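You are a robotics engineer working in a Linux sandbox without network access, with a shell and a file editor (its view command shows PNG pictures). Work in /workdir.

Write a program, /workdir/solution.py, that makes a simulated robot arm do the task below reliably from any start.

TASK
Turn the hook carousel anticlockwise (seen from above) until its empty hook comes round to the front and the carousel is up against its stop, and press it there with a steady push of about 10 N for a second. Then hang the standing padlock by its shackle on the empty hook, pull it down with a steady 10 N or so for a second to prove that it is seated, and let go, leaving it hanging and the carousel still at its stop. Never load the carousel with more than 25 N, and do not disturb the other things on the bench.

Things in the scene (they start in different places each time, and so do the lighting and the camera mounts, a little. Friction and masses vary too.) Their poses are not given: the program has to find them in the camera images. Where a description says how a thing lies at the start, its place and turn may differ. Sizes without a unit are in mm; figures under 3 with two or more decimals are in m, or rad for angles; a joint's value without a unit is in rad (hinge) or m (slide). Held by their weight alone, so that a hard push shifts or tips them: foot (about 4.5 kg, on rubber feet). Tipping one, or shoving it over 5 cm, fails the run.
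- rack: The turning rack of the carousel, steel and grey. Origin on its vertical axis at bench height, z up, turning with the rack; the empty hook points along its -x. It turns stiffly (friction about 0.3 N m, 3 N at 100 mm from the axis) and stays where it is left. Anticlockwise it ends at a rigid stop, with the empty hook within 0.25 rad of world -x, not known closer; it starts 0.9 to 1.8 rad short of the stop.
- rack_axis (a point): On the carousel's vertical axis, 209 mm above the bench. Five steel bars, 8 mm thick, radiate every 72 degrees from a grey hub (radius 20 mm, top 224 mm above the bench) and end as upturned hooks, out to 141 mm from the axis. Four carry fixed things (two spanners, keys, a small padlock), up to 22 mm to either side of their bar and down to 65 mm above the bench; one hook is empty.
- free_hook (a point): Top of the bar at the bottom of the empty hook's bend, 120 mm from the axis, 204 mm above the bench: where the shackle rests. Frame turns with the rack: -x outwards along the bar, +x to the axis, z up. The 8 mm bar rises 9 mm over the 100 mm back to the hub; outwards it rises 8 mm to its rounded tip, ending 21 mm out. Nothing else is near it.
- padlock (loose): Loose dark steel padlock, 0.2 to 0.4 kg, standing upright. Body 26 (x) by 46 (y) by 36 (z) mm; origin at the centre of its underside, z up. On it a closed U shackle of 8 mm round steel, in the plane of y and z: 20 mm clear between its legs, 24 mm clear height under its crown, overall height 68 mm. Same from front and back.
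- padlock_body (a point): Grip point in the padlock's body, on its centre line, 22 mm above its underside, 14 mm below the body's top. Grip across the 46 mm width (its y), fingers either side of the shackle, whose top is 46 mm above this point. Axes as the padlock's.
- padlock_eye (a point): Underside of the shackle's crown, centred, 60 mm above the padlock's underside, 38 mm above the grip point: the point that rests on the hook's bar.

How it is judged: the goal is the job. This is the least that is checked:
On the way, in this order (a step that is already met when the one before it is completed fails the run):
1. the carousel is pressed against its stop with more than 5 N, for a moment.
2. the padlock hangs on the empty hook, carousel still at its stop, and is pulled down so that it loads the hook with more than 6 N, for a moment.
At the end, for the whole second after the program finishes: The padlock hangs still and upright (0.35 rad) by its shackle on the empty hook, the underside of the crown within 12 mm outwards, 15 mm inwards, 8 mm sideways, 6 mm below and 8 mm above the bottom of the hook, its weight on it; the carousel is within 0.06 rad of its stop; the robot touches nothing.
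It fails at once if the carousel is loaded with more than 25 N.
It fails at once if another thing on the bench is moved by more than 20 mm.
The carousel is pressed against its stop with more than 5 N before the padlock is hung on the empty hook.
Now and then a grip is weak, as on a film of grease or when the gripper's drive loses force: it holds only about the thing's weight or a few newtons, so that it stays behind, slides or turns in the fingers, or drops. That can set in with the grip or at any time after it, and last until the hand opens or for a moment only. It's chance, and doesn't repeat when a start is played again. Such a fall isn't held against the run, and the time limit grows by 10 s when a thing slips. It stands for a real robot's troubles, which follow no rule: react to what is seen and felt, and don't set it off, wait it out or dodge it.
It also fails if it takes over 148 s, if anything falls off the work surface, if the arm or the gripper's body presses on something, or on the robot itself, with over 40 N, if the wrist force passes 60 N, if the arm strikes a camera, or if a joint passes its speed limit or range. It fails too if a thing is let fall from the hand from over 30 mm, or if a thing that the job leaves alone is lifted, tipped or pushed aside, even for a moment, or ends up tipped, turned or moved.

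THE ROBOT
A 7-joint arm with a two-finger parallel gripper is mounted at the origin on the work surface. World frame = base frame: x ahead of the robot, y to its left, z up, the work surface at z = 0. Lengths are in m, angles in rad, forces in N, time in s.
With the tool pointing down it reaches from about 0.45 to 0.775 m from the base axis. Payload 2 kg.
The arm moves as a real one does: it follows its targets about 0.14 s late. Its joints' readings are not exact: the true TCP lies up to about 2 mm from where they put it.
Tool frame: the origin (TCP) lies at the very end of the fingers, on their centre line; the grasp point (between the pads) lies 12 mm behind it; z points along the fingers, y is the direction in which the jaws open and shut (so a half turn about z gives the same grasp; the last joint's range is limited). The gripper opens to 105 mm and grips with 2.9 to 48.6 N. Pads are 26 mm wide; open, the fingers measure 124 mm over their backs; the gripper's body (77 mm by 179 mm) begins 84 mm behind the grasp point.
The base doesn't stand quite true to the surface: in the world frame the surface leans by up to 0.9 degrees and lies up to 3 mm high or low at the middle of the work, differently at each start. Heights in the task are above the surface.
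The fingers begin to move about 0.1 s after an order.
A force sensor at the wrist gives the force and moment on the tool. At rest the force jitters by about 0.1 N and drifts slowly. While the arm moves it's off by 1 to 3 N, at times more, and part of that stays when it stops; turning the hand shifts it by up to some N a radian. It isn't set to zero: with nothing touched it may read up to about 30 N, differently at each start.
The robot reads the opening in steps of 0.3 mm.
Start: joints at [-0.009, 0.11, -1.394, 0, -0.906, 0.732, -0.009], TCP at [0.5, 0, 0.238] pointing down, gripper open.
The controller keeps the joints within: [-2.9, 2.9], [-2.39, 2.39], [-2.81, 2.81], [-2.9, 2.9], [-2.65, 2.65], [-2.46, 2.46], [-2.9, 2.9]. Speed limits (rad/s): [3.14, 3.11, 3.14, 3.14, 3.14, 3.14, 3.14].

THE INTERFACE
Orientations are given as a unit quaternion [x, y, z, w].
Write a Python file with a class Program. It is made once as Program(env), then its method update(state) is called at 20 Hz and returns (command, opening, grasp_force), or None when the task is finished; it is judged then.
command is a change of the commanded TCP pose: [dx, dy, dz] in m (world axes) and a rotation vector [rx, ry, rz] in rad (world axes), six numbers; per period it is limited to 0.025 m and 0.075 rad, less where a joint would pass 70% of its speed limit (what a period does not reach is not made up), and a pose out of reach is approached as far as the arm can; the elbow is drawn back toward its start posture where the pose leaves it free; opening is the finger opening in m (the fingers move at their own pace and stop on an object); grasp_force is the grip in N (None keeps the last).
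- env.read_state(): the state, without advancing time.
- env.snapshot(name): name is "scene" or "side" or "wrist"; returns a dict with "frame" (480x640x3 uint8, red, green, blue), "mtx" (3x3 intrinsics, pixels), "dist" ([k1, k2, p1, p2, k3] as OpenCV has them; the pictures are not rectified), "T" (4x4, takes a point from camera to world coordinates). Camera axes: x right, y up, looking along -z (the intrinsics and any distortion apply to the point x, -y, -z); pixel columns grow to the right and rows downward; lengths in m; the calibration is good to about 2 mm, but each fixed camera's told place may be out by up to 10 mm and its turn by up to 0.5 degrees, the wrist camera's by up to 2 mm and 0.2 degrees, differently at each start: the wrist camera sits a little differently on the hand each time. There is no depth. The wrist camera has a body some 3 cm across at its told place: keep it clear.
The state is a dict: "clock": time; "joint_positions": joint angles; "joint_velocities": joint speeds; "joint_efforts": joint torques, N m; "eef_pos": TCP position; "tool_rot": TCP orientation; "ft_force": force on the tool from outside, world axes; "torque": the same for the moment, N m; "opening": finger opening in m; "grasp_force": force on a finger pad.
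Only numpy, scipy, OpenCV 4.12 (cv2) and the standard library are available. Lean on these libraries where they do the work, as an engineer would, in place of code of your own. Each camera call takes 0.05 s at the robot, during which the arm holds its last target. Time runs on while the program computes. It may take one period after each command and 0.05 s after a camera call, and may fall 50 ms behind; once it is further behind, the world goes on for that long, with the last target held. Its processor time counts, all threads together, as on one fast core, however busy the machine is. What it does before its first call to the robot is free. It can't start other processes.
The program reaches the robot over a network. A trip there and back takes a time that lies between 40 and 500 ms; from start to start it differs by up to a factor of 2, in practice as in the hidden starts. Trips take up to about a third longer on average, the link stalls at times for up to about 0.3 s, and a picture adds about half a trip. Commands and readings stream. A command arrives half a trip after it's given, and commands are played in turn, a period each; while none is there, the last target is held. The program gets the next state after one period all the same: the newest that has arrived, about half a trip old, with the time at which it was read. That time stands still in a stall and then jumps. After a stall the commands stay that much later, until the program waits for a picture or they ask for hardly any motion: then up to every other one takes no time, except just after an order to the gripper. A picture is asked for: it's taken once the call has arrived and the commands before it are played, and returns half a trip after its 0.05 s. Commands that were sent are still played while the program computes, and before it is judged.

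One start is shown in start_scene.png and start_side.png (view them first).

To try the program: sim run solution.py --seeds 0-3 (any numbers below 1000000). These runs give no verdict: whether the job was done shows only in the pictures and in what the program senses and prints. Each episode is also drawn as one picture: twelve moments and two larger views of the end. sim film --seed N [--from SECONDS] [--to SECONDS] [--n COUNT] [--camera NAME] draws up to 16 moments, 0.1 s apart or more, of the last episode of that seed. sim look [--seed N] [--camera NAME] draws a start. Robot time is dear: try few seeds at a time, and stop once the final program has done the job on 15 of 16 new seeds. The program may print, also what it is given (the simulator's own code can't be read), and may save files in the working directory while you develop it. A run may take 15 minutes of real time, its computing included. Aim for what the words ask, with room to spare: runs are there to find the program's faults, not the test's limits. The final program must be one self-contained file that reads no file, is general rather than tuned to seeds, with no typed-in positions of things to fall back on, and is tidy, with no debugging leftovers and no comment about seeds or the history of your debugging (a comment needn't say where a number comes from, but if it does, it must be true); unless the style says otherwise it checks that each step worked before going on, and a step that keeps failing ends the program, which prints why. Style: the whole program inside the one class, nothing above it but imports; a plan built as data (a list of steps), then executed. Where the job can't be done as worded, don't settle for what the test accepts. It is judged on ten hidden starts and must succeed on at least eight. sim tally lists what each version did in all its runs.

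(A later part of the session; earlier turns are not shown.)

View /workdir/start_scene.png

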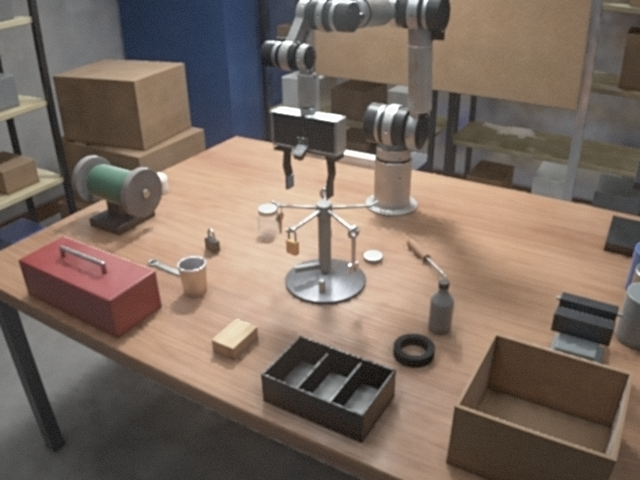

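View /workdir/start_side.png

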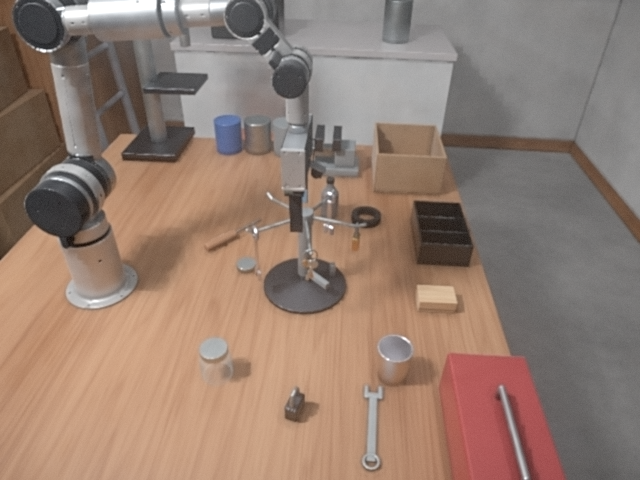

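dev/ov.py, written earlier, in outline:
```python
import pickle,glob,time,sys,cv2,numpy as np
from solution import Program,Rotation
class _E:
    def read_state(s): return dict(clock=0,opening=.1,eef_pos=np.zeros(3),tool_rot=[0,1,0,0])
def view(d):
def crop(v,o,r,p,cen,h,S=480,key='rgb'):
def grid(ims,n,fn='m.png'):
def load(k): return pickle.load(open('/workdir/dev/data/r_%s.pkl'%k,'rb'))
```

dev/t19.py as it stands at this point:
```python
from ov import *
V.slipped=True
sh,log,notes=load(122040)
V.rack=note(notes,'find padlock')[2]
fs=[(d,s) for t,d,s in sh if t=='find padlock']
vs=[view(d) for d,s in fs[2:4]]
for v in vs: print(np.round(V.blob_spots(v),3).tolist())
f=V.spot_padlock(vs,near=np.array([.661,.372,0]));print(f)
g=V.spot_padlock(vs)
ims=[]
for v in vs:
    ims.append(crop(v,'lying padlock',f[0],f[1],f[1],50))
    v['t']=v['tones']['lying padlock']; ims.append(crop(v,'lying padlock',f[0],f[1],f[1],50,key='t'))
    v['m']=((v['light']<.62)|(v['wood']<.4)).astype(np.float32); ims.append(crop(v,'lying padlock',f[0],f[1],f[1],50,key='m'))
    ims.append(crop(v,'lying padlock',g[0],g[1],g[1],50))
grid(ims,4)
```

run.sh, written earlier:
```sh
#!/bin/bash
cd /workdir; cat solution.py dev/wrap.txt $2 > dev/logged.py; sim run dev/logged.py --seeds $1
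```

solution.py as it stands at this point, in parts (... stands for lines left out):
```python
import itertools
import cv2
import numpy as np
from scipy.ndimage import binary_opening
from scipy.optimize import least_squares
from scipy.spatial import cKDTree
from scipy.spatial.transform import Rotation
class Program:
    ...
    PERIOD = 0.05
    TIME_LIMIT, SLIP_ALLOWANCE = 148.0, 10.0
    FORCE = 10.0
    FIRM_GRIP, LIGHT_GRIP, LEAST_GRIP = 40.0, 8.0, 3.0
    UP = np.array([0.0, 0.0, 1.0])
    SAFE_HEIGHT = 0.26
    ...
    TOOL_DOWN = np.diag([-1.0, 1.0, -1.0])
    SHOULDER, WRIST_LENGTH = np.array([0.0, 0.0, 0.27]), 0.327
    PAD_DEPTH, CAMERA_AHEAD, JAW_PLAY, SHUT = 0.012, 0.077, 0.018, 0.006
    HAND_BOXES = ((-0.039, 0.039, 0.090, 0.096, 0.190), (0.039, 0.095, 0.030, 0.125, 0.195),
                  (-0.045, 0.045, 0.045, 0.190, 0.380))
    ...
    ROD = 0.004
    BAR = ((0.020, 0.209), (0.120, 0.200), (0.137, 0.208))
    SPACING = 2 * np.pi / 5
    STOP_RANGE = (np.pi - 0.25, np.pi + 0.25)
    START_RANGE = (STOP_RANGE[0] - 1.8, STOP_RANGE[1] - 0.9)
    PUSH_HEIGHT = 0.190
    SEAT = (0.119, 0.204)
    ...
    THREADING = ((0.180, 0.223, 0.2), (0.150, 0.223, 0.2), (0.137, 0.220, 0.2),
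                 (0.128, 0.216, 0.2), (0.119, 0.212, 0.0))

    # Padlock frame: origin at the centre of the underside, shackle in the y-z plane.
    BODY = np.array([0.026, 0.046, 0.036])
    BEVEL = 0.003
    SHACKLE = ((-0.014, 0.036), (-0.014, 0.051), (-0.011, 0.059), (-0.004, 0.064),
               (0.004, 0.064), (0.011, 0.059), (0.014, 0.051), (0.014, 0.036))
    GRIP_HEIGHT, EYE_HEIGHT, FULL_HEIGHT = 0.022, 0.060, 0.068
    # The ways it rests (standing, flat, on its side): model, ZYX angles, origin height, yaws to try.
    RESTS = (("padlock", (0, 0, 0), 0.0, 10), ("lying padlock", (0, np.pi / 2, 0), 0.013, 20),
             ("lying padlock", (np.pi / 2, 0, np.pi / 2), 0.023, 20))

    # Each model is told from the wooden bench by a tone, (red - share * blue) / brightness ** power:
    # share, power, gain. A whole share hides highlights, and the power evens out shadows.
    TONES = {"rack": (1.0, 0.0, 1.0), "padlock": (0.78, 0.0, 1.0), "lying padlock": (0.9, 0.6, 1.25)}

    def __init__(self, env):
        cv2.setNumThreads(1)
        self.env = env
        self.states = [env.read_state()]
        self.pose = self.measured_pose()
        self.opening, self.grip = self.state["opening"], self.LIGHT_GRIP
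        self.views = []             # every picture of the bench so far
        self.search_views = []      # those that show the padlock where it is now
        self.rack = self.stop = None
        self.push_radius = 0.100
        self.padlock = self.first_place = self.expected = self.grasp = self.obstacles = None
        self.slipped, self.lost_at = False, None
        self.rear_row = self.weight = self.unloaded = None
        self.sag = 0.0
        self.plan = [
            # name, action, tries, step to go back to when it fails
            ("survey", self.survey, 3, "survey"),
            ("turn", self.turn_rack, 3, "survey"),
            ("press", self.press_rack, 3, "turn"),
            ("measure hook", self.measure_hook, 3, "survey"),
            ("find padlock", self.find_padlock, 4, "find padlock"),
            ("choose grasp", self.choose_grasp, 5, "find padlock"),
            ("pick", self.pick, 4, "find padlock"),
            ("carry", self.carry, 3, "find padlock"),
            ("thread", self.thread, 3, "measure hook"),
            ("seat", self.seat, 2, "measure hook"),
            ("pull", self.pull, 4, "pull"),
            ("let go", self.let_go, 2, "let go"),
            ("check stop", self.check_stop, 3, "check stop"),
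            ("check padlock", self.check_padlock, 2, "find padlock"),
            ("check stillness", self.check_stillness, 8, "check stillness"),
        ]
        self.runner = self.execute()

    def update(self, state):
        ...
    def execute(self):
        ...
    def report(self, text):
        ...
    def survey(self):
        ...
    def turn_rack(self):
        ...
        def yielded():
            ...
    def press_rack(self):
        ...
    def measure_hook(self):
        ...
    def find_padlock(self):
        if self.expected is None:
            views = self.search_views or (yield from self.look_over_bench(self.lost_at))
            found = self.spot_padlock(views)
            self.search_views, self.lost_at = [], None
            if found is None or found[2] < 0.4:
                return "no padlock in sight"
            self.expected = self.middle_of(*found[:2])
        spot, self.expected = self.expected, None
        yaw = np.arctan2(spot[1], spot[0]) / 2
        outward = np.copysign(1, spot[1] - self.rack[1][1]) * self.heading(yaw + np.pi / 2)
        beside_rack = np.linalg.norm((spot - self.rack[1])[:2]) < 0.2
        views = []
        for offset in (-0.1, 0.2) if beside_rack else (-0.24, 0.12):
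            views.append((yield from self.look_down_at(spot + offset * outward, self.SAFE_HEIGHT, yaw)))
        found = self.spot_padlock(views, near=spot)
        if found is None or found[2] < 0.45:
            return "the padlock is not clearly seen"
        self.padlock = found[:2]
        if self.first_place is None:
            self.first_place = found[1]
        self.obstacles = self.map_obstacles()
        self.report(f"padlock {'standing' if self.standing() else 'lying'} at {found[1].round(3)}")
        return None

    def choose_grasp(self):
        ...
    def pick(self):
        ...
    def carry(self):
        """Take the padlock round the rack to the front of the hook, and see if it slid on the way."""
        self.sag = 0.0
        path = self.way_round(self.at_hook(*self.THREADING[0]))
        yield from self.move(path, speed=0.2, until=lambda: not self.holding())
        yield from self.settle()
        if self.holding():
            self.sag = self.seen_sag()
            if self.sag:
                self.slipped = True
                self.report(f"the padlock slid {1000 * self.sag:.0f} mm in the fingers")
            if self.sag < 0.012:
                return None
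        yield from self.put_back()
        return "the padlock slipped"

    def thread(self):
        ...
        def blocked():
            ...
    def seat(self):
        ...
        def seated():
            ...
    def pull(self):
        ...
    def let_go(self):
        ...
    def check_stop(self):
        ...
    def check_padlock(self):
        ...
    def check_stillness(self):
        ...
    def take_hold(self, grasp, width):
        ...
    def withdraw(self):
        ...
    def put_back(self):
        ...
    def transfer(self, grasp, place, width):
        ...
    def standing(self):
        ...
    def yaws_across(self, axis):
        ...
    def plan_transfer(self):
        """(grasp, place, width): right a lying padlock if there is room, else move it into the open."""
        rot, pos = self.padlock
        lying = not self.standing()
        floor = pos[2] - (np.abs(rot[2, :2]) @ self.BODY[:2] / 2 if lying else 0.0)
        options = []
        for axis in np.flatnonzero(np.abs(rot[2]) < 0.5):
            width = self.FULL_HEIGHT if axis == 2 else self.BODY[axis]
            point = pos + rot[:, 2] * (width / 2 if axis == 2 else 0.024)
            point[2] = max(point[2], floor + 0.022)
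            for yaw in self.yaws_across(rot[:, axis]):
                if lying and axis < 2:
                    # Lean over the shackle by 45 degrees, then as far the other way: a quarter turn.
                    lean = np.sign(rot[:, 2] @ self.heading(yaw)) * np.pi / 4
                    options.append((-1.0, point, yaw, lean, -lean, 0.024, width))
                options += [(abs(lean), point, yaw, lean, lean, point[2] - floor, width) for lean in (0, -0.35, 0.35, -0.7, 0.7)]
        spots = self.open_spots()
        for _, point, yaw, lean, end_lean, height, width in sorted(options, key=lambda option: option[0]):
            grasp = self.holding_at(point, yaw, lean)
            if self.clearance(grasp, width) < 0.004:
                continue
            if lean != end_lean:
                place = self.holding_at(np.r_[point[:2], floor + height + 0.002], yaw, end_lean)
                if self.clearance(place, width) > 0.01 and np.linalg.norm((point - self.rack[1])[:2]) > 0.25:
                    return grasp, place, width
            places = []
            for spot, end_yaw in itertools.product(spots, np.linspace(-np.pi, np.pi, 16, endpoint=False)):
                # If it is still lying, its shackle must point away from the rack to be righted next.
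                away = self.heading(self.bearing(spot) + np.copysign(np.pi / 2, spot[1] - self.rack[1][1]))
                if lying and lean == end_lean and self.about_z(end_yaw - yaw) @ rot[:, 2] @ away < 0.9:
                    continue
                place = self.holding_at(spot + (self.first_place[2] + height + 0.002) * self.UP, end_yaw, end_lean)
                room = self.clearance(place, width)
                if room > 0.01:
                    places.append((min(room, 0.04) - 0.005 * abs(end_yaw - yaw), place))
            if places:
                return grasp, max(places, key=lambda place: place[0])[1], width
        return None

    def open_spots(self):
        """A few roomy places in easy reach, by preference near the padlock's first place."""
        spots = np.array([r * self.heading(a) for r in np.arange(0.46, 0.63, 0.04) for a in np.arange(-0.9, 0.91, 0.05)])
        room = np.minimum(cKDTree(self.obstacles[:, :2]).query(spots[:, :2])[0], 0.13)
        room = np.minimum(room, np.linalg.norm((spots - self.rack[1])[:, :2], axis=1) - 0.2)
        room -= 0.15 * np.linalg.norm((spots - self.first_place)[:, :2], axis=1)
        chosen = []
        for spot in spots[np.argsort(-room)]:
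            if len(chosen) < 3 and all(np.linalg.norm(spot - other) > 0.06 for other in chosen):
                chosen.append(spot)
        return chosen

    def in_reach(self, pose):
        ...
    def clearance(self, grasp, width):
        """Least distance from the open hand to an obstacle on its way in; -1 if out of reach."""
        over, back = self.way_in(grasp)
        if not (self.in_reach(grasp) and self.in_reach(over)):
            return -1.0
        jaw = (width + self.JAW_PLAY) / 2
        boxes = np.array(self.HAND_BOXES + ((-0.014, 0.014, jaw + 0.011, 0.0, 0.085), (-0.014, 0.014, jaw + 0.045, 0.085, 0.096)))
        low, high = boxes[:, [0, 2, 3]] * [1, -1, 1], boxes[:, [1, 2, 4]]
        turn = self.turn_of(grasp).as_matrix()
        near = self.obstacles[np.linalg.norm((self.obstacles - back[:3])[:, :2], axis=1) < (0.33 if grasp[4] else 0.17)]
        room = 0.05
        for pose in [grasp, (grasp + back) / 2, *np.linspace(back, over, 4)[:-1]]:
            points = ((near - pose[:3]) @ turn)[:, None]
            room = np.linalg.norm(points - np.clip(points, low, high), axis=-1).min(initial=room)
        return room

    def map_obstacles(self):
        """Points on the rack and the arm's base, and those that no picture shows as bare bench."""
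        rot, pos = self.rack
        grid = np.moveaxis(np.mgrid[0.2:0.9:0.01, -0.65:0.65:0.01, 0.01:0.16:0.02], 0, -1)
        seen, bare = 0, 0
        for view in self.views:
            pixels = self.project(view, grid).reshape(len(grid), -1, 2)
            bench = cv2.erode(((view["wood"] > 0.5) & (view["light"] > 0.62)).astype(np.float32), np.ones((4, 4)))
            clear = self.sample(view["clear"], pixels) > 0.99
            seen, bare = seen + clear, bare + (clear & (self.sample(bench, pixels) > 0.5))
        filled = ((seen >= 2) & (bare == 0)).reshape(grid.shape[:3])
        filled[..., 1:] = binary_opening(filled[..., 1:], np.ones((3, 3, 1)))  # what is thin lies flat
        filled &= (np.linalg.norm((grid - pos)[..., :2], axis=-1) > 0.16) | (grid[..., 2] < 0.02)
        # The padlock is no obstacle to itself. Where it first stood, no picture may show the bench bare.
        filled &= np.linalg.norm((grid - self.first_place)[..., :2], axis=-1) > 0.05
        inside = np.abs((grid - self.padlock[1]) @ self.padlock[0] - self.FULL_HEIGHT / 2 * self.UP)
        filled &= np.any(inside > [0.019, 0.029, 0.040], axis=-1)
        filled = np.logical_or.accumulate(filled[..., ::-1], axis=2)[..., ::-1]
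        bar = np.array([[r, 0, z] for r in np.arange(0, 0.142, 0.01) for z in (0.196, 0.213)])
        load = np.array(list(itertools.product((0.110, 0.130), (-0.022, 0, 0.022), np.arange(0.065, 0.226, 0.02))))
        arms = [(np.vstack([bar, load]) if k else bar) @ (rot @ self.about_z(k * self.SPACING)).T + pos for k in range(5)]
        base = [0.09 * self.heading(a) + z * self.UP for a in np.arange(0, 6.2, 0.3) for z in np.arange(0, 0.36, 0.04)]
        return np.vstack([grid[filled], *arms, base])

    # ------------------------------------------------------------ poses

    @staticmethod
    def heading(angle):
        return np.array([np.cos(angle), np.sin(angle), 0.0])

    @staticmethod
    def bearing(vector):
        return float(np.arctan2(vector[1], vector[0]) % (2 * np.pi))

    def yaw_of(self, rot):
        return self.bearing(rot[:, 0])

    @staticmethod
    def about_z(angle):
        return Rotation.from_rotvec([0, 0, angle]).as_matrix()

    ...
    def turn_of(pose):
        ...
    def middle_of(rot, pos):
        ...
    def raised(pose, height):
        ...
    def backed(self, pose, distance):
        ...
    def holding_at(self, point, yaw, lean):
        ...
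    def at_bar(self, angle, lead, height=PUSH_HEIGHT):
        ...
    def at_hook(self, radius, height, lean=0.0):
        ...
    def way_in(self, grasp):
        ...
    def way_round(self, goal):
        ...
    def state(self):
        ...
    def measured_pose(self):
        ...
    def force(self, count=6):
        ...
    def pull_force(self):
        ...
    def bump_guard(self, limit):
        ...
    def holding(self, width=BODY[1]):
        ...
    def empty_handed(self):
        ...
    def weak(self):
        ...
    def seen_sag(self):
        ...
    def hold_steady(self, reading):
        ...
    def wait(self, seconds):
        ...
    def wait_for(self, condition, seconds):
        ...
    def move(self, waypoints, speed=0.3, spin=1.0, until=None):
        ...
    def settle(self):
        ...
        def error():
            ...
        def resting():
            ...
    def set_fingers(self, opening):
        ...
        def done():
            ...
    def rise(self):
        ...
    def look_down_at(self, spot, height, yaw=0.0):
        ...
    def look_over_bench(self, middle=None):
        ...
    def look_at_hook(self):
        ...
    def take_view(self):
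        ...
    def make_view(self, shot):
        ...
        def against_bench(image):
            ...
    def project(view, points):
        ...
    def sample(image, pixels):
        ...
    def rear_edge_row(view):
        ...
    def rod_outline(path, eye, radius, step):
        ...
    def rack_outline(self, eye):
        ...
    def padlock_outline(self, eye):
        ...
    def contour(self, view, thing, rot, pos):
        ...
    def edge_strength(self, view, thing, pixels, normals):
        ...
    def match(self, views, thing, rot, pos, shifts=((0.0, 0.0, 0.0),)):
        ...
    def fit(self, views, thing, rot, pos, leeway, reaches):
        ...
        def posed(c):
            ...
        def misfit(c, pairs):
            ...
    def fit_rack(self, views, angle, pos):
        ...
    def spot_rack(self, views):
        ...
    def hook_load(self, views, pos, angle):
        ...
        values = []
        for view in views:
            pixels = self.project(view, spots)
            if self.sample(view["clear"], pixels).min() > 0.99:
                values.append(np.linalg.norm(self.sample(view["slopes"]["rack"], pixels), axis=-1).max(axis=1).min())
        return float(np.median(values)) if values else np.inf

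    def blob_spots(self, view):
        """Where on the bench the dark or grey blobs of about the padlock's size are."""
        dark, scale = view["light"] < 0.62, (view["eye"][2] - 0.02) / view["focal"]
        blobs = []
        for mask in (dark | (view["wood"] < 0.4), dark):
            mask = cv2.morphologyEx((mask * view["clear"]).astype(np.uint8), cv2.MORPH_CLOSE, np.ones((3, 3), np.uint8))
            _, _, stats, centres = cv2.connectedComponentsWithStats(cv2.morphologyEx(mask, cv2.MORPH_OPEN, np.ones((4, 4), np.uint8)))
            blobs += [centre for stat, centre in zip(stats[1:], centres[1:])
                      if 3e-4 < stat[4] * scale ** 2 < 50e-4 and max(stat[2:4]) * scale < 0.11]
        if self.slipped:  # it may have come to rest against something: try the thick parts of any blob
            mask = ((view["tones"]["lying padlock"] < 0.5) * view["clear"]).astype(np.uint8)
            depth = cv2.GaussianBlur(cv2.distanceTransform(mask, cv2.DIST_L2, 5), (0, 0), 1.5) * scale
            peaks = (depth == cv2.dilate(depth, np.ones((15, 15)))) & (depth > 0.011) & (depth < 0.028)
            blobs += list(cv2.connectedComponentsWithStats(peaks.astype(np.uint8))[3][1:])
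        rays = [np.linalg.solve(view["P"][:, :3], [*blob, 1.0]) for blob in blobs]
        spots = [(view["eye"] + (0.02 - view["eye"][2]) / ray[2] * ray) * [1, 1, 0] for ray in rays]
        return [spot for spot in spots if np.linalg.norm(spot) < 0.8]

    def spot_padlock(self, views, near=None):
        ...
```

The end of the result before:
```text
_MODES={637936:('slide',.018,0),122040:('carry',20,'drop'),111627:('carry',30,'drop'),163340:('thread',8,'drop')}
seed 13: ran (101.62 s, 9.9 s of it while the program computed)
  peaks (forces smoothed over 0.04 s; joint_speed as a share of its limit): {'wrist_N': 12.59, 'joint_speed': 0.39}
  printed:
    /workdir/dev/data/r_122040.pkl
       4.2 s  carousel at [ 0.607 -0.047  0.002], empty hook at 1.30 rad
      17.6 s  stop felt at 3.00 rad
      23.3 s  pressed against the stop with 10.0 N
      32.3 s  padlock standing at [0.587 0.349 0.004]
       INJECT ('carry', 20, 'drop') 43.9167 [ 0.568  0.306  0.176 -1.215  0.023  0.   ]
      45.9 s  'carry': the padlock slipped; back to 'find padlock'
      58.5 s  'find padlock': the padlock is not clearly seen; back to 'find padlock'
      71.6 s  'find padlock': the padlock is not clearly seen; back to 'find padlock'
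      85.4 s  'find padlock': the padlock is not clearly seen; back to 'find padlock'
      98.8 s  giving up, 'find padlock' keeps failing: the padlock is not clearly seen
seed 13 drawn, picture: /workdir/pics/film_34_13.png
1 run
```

```bash
cd /workdir/dev; cat > t19.py <<'E'
from ov import *
V.slipped=True
sh,log,notes=load(122040)
V.rack=note(notes,'find padlock')[2]
fs=[(d,s) for t,d,s in sh if t=='find padlock']
g=V.spot_padlock([view(d) for d,s in fs[2:4]]); print(g)
vs=[view(d) for d,s in fs[4:6]]
f=V.spot_padlock(vs,near=V.middle_of(*g[:2]));print(f)
ims=[]
for v in vs:
    ims.append(cv2.resize(v['rgb'][...,::-1],(640,480)))
    ims.append(crop(v,'lying padlock',f[0],f[1],f[1],80))
    v['t']=v['tones']['lying padlock']; ims.append(crop(v,'lying padlock',f[0],f[1],f[1],80,key='t'))
grid([cv2.resize(i,(600,480)) for i in ims],3)
E
python3 t19.py
```

View /workdir/dev/m.png

```text
(array([[-0.994 , -0.0007, -0.1092],
       [-0.1092, -0.    ,  0.994 ],
       [-0.0007,  1.    , -0.    ]]), array([ 0.5739, -0.2659,  0.0234]), 0.5250344129675678)
(array([[-0.9993,  0.0002,  0.0373],
       [ 0.0373, -0.0001,  0.9993],
       [ 0.0002,  1.    ,  0.0001]]), array([ 0.5558, -0.2463,  0.0251]), 0.07956000072238)
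```

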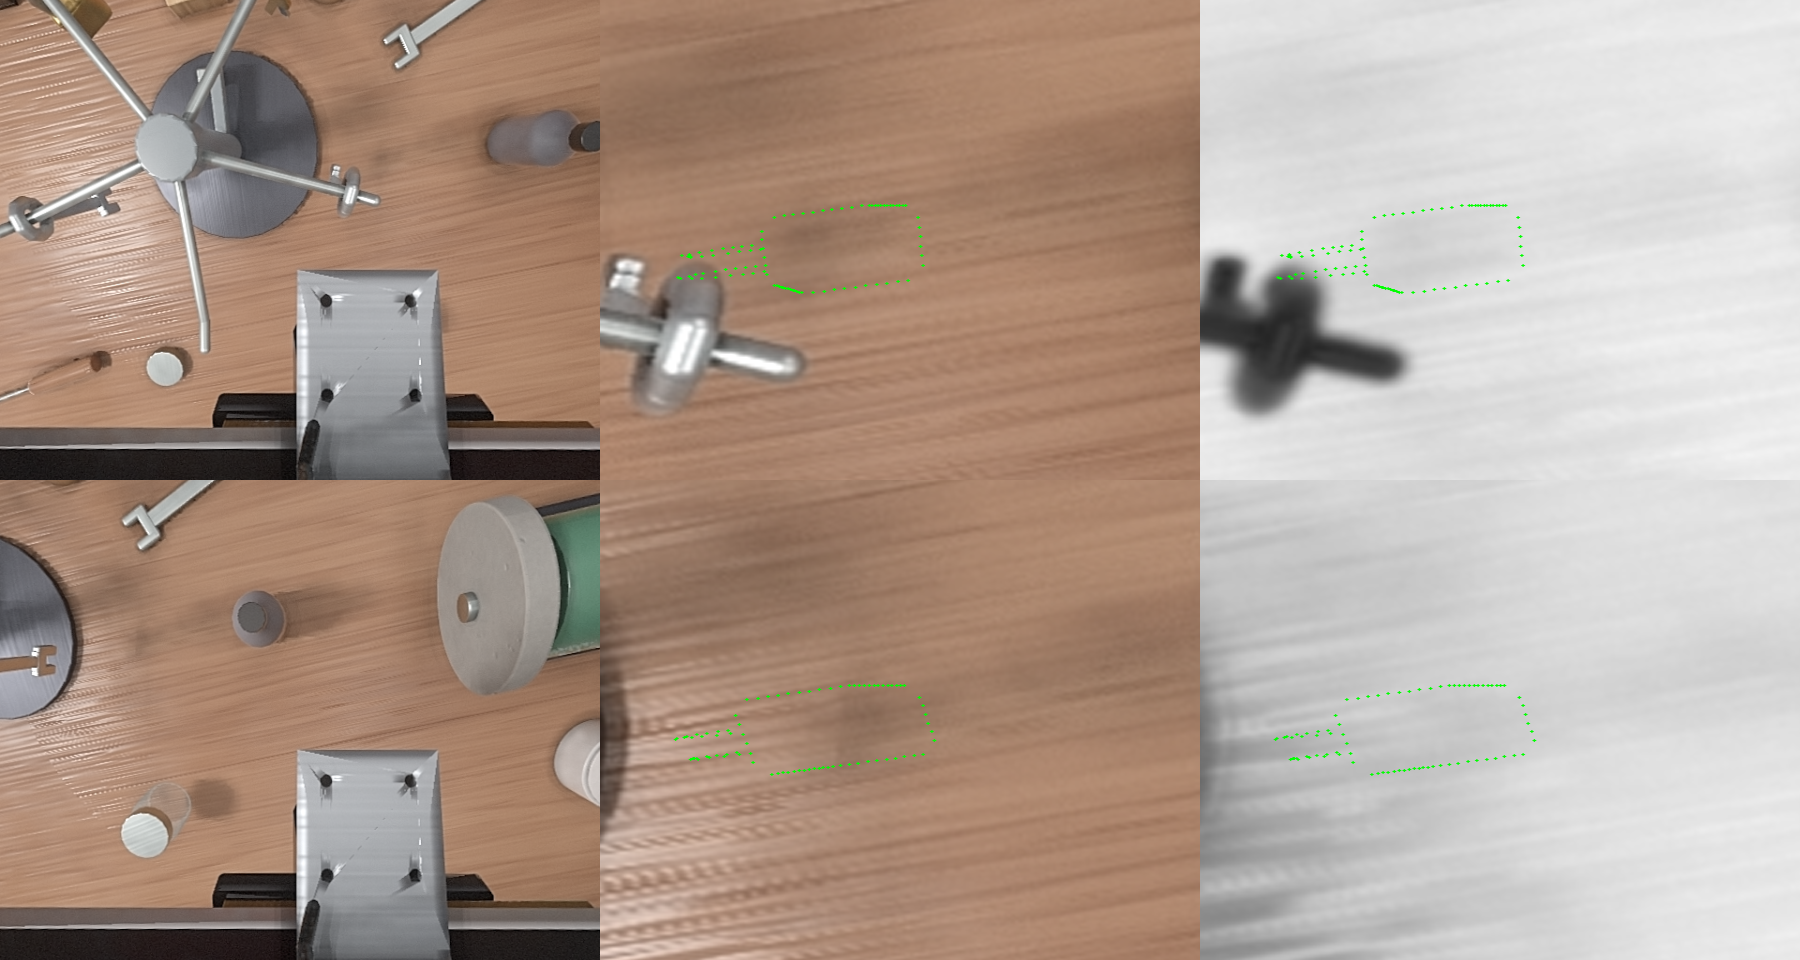

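```bash
cd /workdir/dev; cat sh.py; python3 sh.py 2:12 122040
```

View /workdir/dev/m.png

```text
from ov import *
ims=[]
for k in sys.argv[2:]:
    sh,log,notes=load(k)
    a,b=map(int,sys.argv[1].split(':'))
    for t,d,s in [x for x in sh if x[0]=='find padlock'][a:b]:
        im=d['frame'][:400,:,::-1].copy(); cv2.putText(im,'%.1f %s'%(s['clock'],d['T'][:3,3].round(2)),(5,15),0,.5,(0,255,0)); ims.append(im)
grid(ims,3)
```

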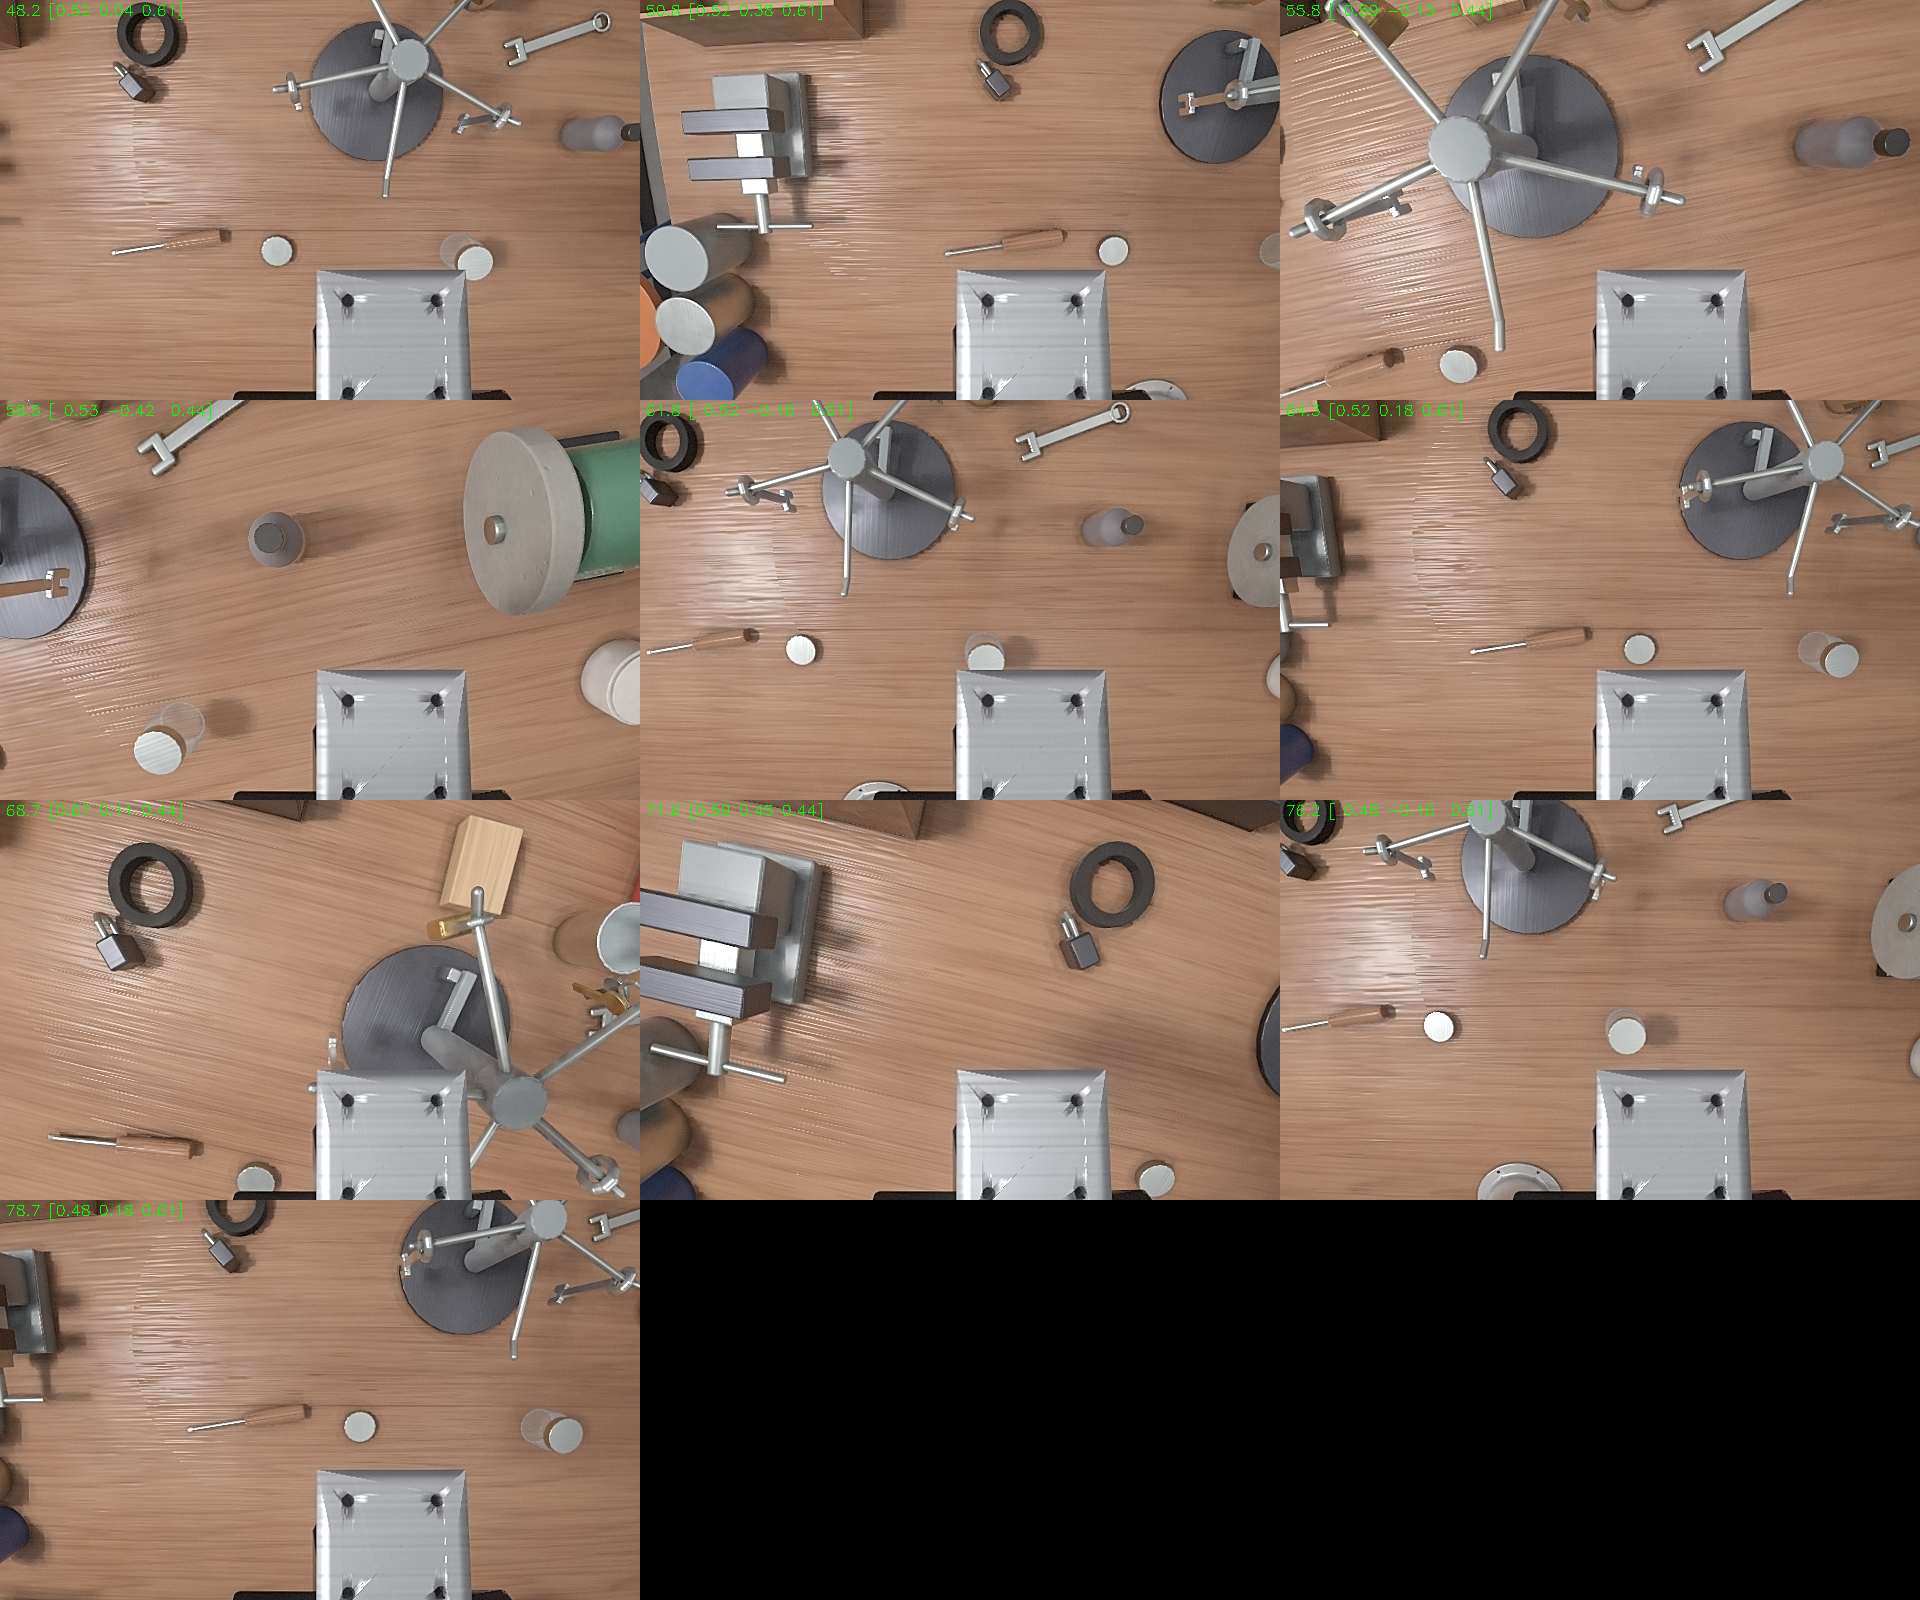

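```bash
cd /workdir/dev; cp data/r_122040.pkl old/side_122040.pkl; cat > t19.py <<'E'
from ov import *
V.slipped=True
sh,log,notes=load(122040)
V.rack=note(notes,'find padlock')[2]
fs=[(d,s) for t,d,s in sh if t=='find padlock']
g=V.spot_padlock([view(d) for d,s in fs[6:8]]); print(g)
ims=[]
RS=V.RESTS
for a in (2,8):
    vs=[view(d) for d,s in fs[a:a+2]]
    for i in range(3):
        V.RESTS=RS[i:i+1]; f=V.spot_padlock(vs,near=V.middle_of(*g[:2]));print(a,i,f[1:],f[0][:,2])
    for v in vs:
        ims.append(crop(v,'lying padlock',f[0],f[1],f[1],50))
        v['t']=v['tones']['lying padlock']; ims.append(crop(v,'lying padlock',f[0],f[1],f[1],50,key='t'))
grid(ims,4)
E
python3 t19.py
```

View /workdir/dev/m.png

```text
(array([[-0.6876, -0.7261, -0.0001],
       [ 0.7261, -0.6876,  0.0002],
       [-0.0002,  0.0001,  1.    ]]), array([0.6182, 0.3254, 0.0015]), 0.5126651533040116)
2 0 (array([0.6129, 0.3171, 0.0132]), 0.37686034630695847) [-0.0002  0.0001  1.    ]
2 1 (array([0.6206, 0.3408, 0.0256]), 0.266605629557265) [ 0.3245 -0.9459  0.0005]
2 2 (array([0.603 , 0.3094, 0.0262]), 0.42874265913871784) [0.7522 0.6589 0.0008]
8 0 (array([0.621 , 0.3238, 0.002 ]), 0.3137234983514022) [ 0.0003 -0.0006  1.    ]
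8 1 (array([0.5975, 0.3106, 0.01  ]), 0.20558172503405714) [ 0.7631  0.6463 -0.0003]
8 2 (array([0.6012, 0.3105, 0.0247]), 0.37439826004963545) [0.7727 0.6348 0.0008]
```

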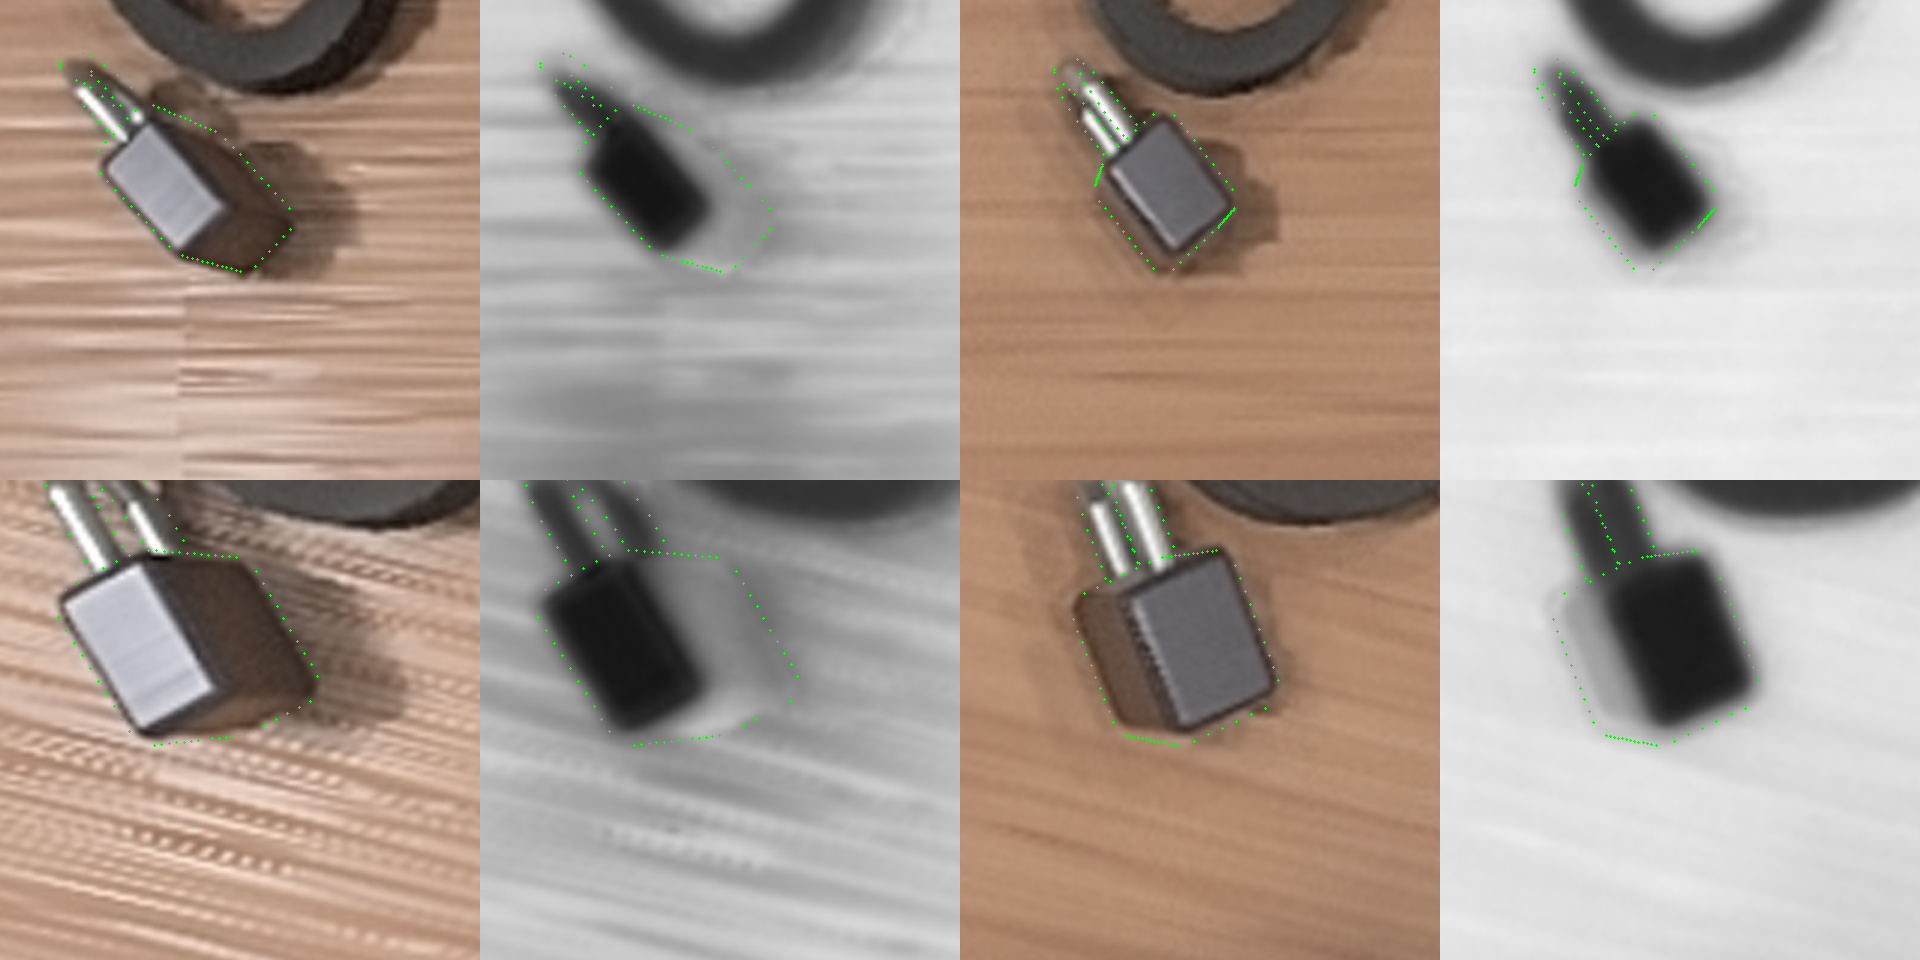

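```bash
cd /workdir/dev; cat > t20.py <<'E'
from ov import *
from multiprocessing import Pool
np.set_printoptions(precision=2,linewidth=220)
C=[]
sh,log,notes=pickle.load(open('old/side_122040.pkl','rb')); F=[d for t,d,s in sh if t=='find padlock']
for a,cl in ((2,0),(6,0),(8,1)): C.append((F[a:a+2],note(notes,'pick')[2],np.r_[.62,.328,0],2,cl))
for k,sets in ((111627,[(2,4,[.345,-.16],0),(4,6,[.335,-.185],1)]),(163340,[(2,4,[.37,.015],0),(6,8,[.37,.015],1),(8,10,[.47,.40],1)]),(380532,[(2,4,[.345,-.09],0),(4,6,[.345,-.09],1),(6,8,[.36,-.46],1)])):
    sh,log,notes=pickle.load(open('old/drop_%d.pkl'%k,'rb')); F=[d for t,d,s in sh if t=='find padlock']
    for a,b,p,cl in sets: C.append((F[a:b],note(notes,'pick')[2],np.r_[p,0],1,cl))
for k in (111627,122040,136187,380532,9841,314370):
    sh,log,notes=pickle.load(open('old/r_%d.pkl'%k,'rb')); g=lambda tag:[d for t,d,s in sh if t==tag]; p=note(notes,'pick')[3][1]; r=note(notes,'pick')[2]
    C.append((g('survey')[:2]+g('measure hook')[:2],r,p,0,0)); C.append((g('find padlock')[4:6] if k==122040 else g('find padlock')[:2],r,p,0,1))
RS=V.RESTS+(("padlock",)+V.RESTS[2][1:],); BS=V.blob_spots
def job(a):
    F,rack,p,cls,close=a; V.rack=rack; V.slipped=True
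    vs=[view(d) for d in F]
    V.blob_spots=BS; out=[]
    for i in range(4): V.RESTS=RS[i:i+1]; out.append(V.spot_padlock(vs,p)[2])
    fs=0
    if not close:
        V.RESTS=RS[:2]+RS[3:]; V.blob_spots=lambda v:[x for x in BS(v) if np.linalg.norm((x-p)[:2])>.06]; fs=V.spot_padlock(vs)[2]
    return [cls,close]+out+[fs]
with Pool(4) as P: print(np.array(P.map(job,C)))
E
python3 t20.py
```

```text
[[2.   0.   0.38 0.27 0.43 0.46 0.43]
 [2.   0.   0.51 0.26 0.45 0.52 0.47]
 [2.   1.   0.31 0.21 0.37 0.44 0.  ]
 [1.   0.   0.53 0.66 0.39 0.3  0.36]
 [1.   1.   0.42 0.6  0.38 0.31 0.  ]
 [1.   0.   0.35 0.61 0.4  0.28 0.43]
 [1.   1.   0.32 0.62 0.45 0.31 0.  ]
 [1.   1.   0.48 0.66 0.32 0.29 0.  ]
 [1.   0.   0.46 0.74 0.43 0.3  0.38]
 [1.   1.   0.31 0.69 0.43 0.29 0.  ]
 [1.   1.   0.37 0.67 0.28 0.26 0.  ]
 [0.   0.   0.62 0.23 0.34 0.36 0.43]
 [0.   1.   0.58 0.22 0.36 0.37 0.  ]
 [0.   0.   0.58 0.24 0.28 0.28 0.5 ]
 [0.   1.   0.58 0.23 0.24 0.25 0.  ]
 [0.   0.   0.64 0.28 0.32 0.3  0.48]
 [0.   1.   0.51 0.25 0.3  0.28 0.  ]
 [0.   0.   0.55 0.27 0.42 0.46 0.5 ]
 [0.   1.   0.62 0.22 0.45 0.38 0.  ]
 [0.   0.   0.68 0.35 0.26 0.3  0.49]
 [0.   1.   0.6  0.24 0.27 0.25 0.  ]
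 [0.   0.   0.59 0.2  0.35 0.39 0.44]
 [0.   1.   0.57 0.26 0.25 0.26 0.  ]]
```

```bash
cd /workdir/dev; cat > t21.py <<'E'
exec(open('t20.py').read().split("def job")[0])
V.RESTS=RS[:2]+RS[3:]
def job(a):
    F,rack,p,cls,close=a; V.rack=rack; V.slipped=True
    if not close: return []
    vs=[view(d) for d in F]
    V.blob_spots=lambda v:[x for x in BS(v) if np.linalg.norm((x-p)[:2])>.07 and all(V.sample(w['clear'],V.project(w,x)[None,None]).item()>0 for w in vs)]
    f=V.spot_padlock(vs)
    return None if f is None else (round(f[2],2),f[0][2].round(),f[1])
with Pool(4) as P:
    for r in P.map(job,C):
        if r: print(r)
E
python3 t21.py
```

```text
(0.25, array([-1.,  0.,  0.]), array([0.33, 0.11, 0.02]))
(0.37, array([-1., -0.,  0.]), array([0.34, 0.06, 0.01]))
(0.36, array([-1.,  0.,  0.]), array([0.36, 0.09, 0.01]))
(0.24, array([-1.,  0., -0.]), array([ 0.34, -0.28,  0.01]))
(0.3, array([0., 0., 1.]), array([ 0.65, -0.26, -0.01]))
(0.38, array([-1.,  0.,  0.]), array([0.34, 0.13, 0.02]))
(0.4, array([-1.,  0.,  0.]), array([0.34, 0.13, 0.01]))
(0.24, array([ 0., -0.,  1.]), array([ 0.65, -0.32, -0.  ]))
(0.2, array([-1., -0.,  0.]), array([ 0.31, -0.24,  0.02]))
(0.29, array([-1.,  0., -0.]), array([ 0.32, -0.24,  0.01]))
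```

```bash
cd /workdir; python3 - <<'E'
s=open('solution.py').read()
def rep(a,b,n=1):
    global s
    assert s.count(a)==n,(a,s.count(a)); s=s.replace(a,b)
rep('''    # The ways it rests (standing, flat, on its side): model, ZYX angles, origin height, yaws to try.
    RESTS = (("padlock", (0, 0, 0), 0.0, 10), ("lying padlock", (0, np.pi / 2, 0), 0.013, 20),
             ("lying padlock", (np.pi / 2, 0, np.pi / 2), 0.023, 20))
''','''    # The ways it rests (standing, flat, on its side): model, ZYX angles, origin height, yaws to
    # try, least score to be believed.
    RESTS = (("padlock", (0, 0, 0), 0.0, 10, 0.45), ("flat padlock", (0, np.pi / 2, 0), 0.013, 20, 0.45),
             ("padlock", (np.pi / 2, 0, np.pi / 2), 0.023, 20, 0.37))
''')
s=s.replace('"lying padlock"','"flat padlock"')
rep('''        self.search_views = []      # those that show the padlock where it is now
''','''        self.search_views = []      # those that show the padlock where it is now
        self.false_spots = []       # places where a close look found no padlock
''')
rep('''            found = self.spot_padlock(views)
            self.search_views, self.lost_at = [], None
            if found is None or found[2] < 0.4:
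                return "no padlock in sight"
            self.expected = self.middle_of(*found[:2])
''','''            found = self.spot_padlock(views, [spot for spot in self.blob_spots(views) if self.worth_a_look(spot)], 0.05)
            self.search_views, self.lost_at = [], None
            if found is None:
                return "no padlock in sight"
            self.expected = self.middle_of(*found)
''')
rep('''        found = self.spot_padlock(views, near=spot)
        if found is None or found[2] < 0.45:
            return "the padlock is not clearly seen"
        self.padlock = found[:2]
''','''        spots = [blob for blob in self.blob_spots(views) if self.apart(blob, spot) < 0.08]
        found = self.spot_padlock(views, [spot * [1, 1, 0]] + spots)
        if found is None:
            self.false_spots.append(spot)
            return "the padlock is not clearly seen"
        self.padlock, self.false_spots = found, []
''')
rep("beside_rack = np.linalg.norm((spot - self.rack[1])[:2]) < 0.2","beside_rack = self.apart(spot, self.rack[1]) < 0.2")
rep("np.linalg.norm((point - self.rack[1])[:2]) > 0.25","self.apart(point, self.rack[1]) > 0.25")
rep("np.linalg.norm((spots - self.rack[1])[:, :2], axis=1) - 0.2","self.apart(spots, self.rack[1]) - 0.2")
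rep("np.linalg.norm((spots - self.first_place)[:, :2], axis=1)","self.apart(spots, self.first_place)")
rep("np.linalg.norm((self.obstacles - back[:3])[:, :2], axis=1)","self.apart(self.obstacles, back[:3])")
rep("np.linalg.norm((grid - pos)[..., :2], axis=-1)","self.apart(grid, pos)")
rep("np.linalg.norm((grid - self.first_place)[..., :2], axis=-1)","self.apart(grid, self.first_place)")
rep('''    def yaw_of(self, rot):''','''    @staticmethod
    def apart(a, b):
        """Distance seen from above."""
        return np.linalg.norm((a - b)[..., :2], axis=-1)

    def yaw_of(self, rot):''')
s=s[:s.index("    def blob_spots(self, view):")]+'''    def blobs(self, view):
        """Pixels at the middle of the dark or grey blobs of about the padlock's size."""
        dark, scale = view["light"] < 0.62, (view["eye"][2] - 0.02) / view["focal"]
        middles = []
        for mask in (dark | (view["wood"] < 0.4), dark):
            mask = cv2.morphologyEx((mask * view["clear"]).astype(np.uint8), cv2.MORPH_CLOSE, np.ones((3, 3), np.uint8))
            _, _, stats, centres = cv2.connectedComponentsWithStats(cv2.morphologyEx(mask, cv2.MORPH_OPEN, np.ones((4, 4), np.uint8)))
            middles += [centre for stat, centre in zip(stats[1:], centres[1:])
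                        if 3e-4 < stat[4] * scale ** 2 < 50e-4 and max(stat[2:4]) * scale < 0.11]
        if self.slipped:  # it may have come to rest against something: try the thick parts of any blob
            mask = ((view["tones"]["flat padlock"] < 0.5) * view["clear"]).astype(np.uint8)
            depth = cv2.GaussianBlur(cv2.distanceTransform(mask, cv2.DIST_L2, 5), (0, 0), 1.5) * scale
            peaks = (depth == cv2.dilate(depth, np.ones((15, 15)))) & (depth > 0.011) & (depth < 0.028)
            middles += list(cv2.connectedComponentsWithStats(peaks.astype(np.uint8))[3][1:])
        return middles

    def blob_spots(self, views):
        """The places on the bench, within reach, at which the pictures show such blobs."""
        spots = []
        for view in views:
            for pixel in self.blobs(view):
                ray = np.linalg.solve(view["P"][:, :3], [*pixel, 1.0])
                spot = (view["eye"] + (0.02 - view["eye"][2]) / ray[2] * ray) * [1, 1, 0]
                if np.linalg.norm(spot) < 0.8 and all(self.apart(spot, other) > 0.010 for other in spots):
                    spots.append(spot)
        return spots

    def worth_a_look(self, spot):
        return (self.apart(spot, self.rack[1]) > 0.1 and all(self.apart(spot, other) > 0.04 for other in self.false_spots)
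                and (self.lost_at is None or self.apart(spot, self.lost_at) < 0.3))

    def spot_padlock(self, views, spots, lenience=0.0):
        """The padlock's pose that fits best at any of the spots, or None if that fit is poor."""
        shifts = np.mgrid[-0.015:0.016:0.003, -0.015:0.016:0.003, 0:1].reshape(3, -1).T
        best, top_score = None, 0.0
        for thing, angles, height, count, least in self.RESTS if self.slipped else self.RESTS[:1]:
            turns = [self.about_z(k * np.pi / 10) @ Rotation.from_euler("ZYX", angles).as_matrix() for k in range(count)]
            guesses = []
            for spot in spots:
                seeing = [view for view in views if self.sample(view["clear"], self.project(view, spot)[None, None]).item() > 0] or views
                tried = []
                for rot in turns:
                    pos = spot - self.middle_of(rot, 0.0) * [1, 1, 0] + height * self.UP
                    scores = self.match(seeing, thing, rot, pos, shifts)
                    tried.append((scores.max(), rot, pos + shifts[scores.argmax()]))
                guesses += sorted(tried, key=lambda guess: -guess[0])[:2]
            for _, rot, pos in sorted(guesses, key=lambda guess: -guess[0])[:5]:
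                rot, pos, score = self.fit(views, thing, rot, pos, [.01, .01, .005, .005, .005, .2], (5, 3, 2, 1.5))
                if score > top_score:
                    best, top_score = (rot, pos) if score > least - lenience else None, score
        return best
'''
open('solution.py','w').write(s)
E
cd dev; cat > t22.py <<'E'
exec(open('t20.py').read().split("RS=V.RESTS")[0])
np.set_printoptions(precision=3)
def job(a):
    F,rack,p,cls,close=a; V.rack=rack; out=[]
    vs=[view(d) for d in F]
    for sl in ((True,) if cls else (False,True)):
        V.slipped=sl; t=time.process_time()
        if close: f=V.spot_padlock(vs,[p]+[b for b in V.blob_spots(vs) if V.apart(b,p)<.08])
        else:
            V.lost_at=p+[.05,.05,0] if sl else None
            f=V.spot_padlock(vs,[b for b in V.blob_spots(vs) if V.worth_a_look(b)],.05)
        out.append(None if f is None else (int(np.argmax(np.abs(f[0][2,[2,0,1]]))),(V.middle_of(*f)-p),round(time.process_time()-t,1)))
    return cls,close,out
with Pool(4) as P:
    for r in P.map(job,C): print(r)
E
python3 t22.py
```

```text
(2, 0, [(2, array([ 0.003, -0.   ,  0.026]), 3.8)])
(2, 0, [(2, array([ 0.003, -0.   ,  0.025]), 3.9)])
(2, 1, [(2, array([0.004, 0.001, 0.025]), 4.3)])
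(1, 0, [(1, array([-0.018, -0.   ,  0.013]), 4.3)])
(1, 1, [(1, array([-0.006,  0.026,  0.011]), 4.7)])
(1, 0, [(1, array([-0.005,  0.004,  0.019]), 6.2)])
(1, 1, [(1, array([-0.004,  0.004,  0.019]), 5.2)])
(1, 1, [(1, array([0.   , 0.005, 0.017]), 3.2)])
(1, 0, [(1, array([-0.005,  0.006,  0.013]), 5.5)])
(1, 1, [(1, array([-0.004,  0.007,  0.012]), 3.7)])
(1, 1, [(1, array([-0.004,  0.005,  0.013]), 3.6)])
(0, 0, [(0, array([-0.002,  0.   ,  0.028]), 2.3), (0, array([-0.002,  0.   ,  0.028]), 6.0)])
(0, 1, [(0, array([-0.   , -0.   ,  0.027]), 0.8), (0, array([-0.   , -0.   ,  0.027]), 3.0)])
(0, 0, [(0, array([-0.001,  0.002,  0.027]), 3.1), (0, array([-0.001,  0.002,  0.027]), 7.4)])
(0, 1, [(0, array([-0.   ,  0.001,  0.03 ]), 0.9), (0, array([-0.   ,  0.001,  0.03 ]), 3.6)])
(0, 0, [(0, array([-0.002, -0.   ,  0.024]), 2.1), (0, array([-0.002, -0.   ,  0.024]), 8.6)])
(0, 1, [(0, array([ 0.   , -0.   ,  0.027]), 0.3), (0, array([ 0.   , -0.   ,  0.027]), 1.6)])
(0, 0, [(0, array([-0.001, -0.003,  0.027]), 2.3), (0, array([-0.001, -0.003,  0.027]), 7.1)])
(0, 1, [(0, array([-0.   ,  0.   ,  0.029]), 0.5), (0, array([-0.   ,  0.   ,  0.029]), 3.2)])
(0, 0, [(0, array([0.  , 0.  , 0.03]), 3.2), (0, array([0.  , 0.  , 0.03]), 9.5)])
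(0, 1, [(0, array([0.   , 0.   , 0.028]), 0.4), (0, array([0.   , 0.   , 0.028]), 2.8)])
(0, 0, [(0, array([-0.   ,  0.   ,  0.028]), 3.2), (0, array([-0.   ,  0.   ,  0.028]), 8.8)])
(0, 1, [(0, array([-0.   ,  0.   ,  0.028]), 0.6), (0, array([-0.   ,  0.   ,  0.028]), 1.8)])
```

```bash
cd /workdir; sed -i 's/key=lambda guess: -guess\[0\])\[:5\]/key=lambda guess: -guess[0])[:4]/; s/if self.sag < 0.012:/if self.sag < 0.011:/' solution.py; dev/run.sh 13 dev/h.txt
```

```text
seed 13: ran (138.92 s, 3.86 s of it while the program computed)
  peaks (forces smoothed over 0.04 s; joint_speed as a share of its limit): {'wrist_N': 12.56, 'joint_speed': 0.42}
  printed:
    /workdir/dev/data/r_122040.pkl
       4.2 s  carousel at [ 0.607 -0.047  0.002], empty hook at 1.30 rad
      17.6 s  stop felt at 3.00 rad
      23.2 s  pressed against the stop with 10.0 N
      32.4 s  padlock standing at [0.587 0.35  0.003]
       INJECT ('carry', 20, 'drop') 44.0417 [ 0.568  0.307  0.176 -1.205  0.023  0.   ]
      46.0 s  'carry': the padlock slipped; back to 'find padlock'
      57.3 s  padlock lying at [0.585 0.292 0.025]
      74.0 s  'choose grasp': the padlock had to be moved first; back to 'find padlock'
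      79.4 s  padlock lying at [0.54  0.3   0.024]
      98.3 s  'choose grasp': the padlock had to be moved first; back to 'find padlock'
     103.4 s  padlock standing at [0.497 0.37  0.003]
     128.3 s  pulled down with 10.6 N
     134.1 s  padlock hangs [-1.   0.9  0.3] mm from the bottom of the hook
     136.7 s  done: the padlock hangs still on the hook and the carousel is at its stop
seed 13 drawn, picture: /workdir/pics/film_35_13.png
1 run
```

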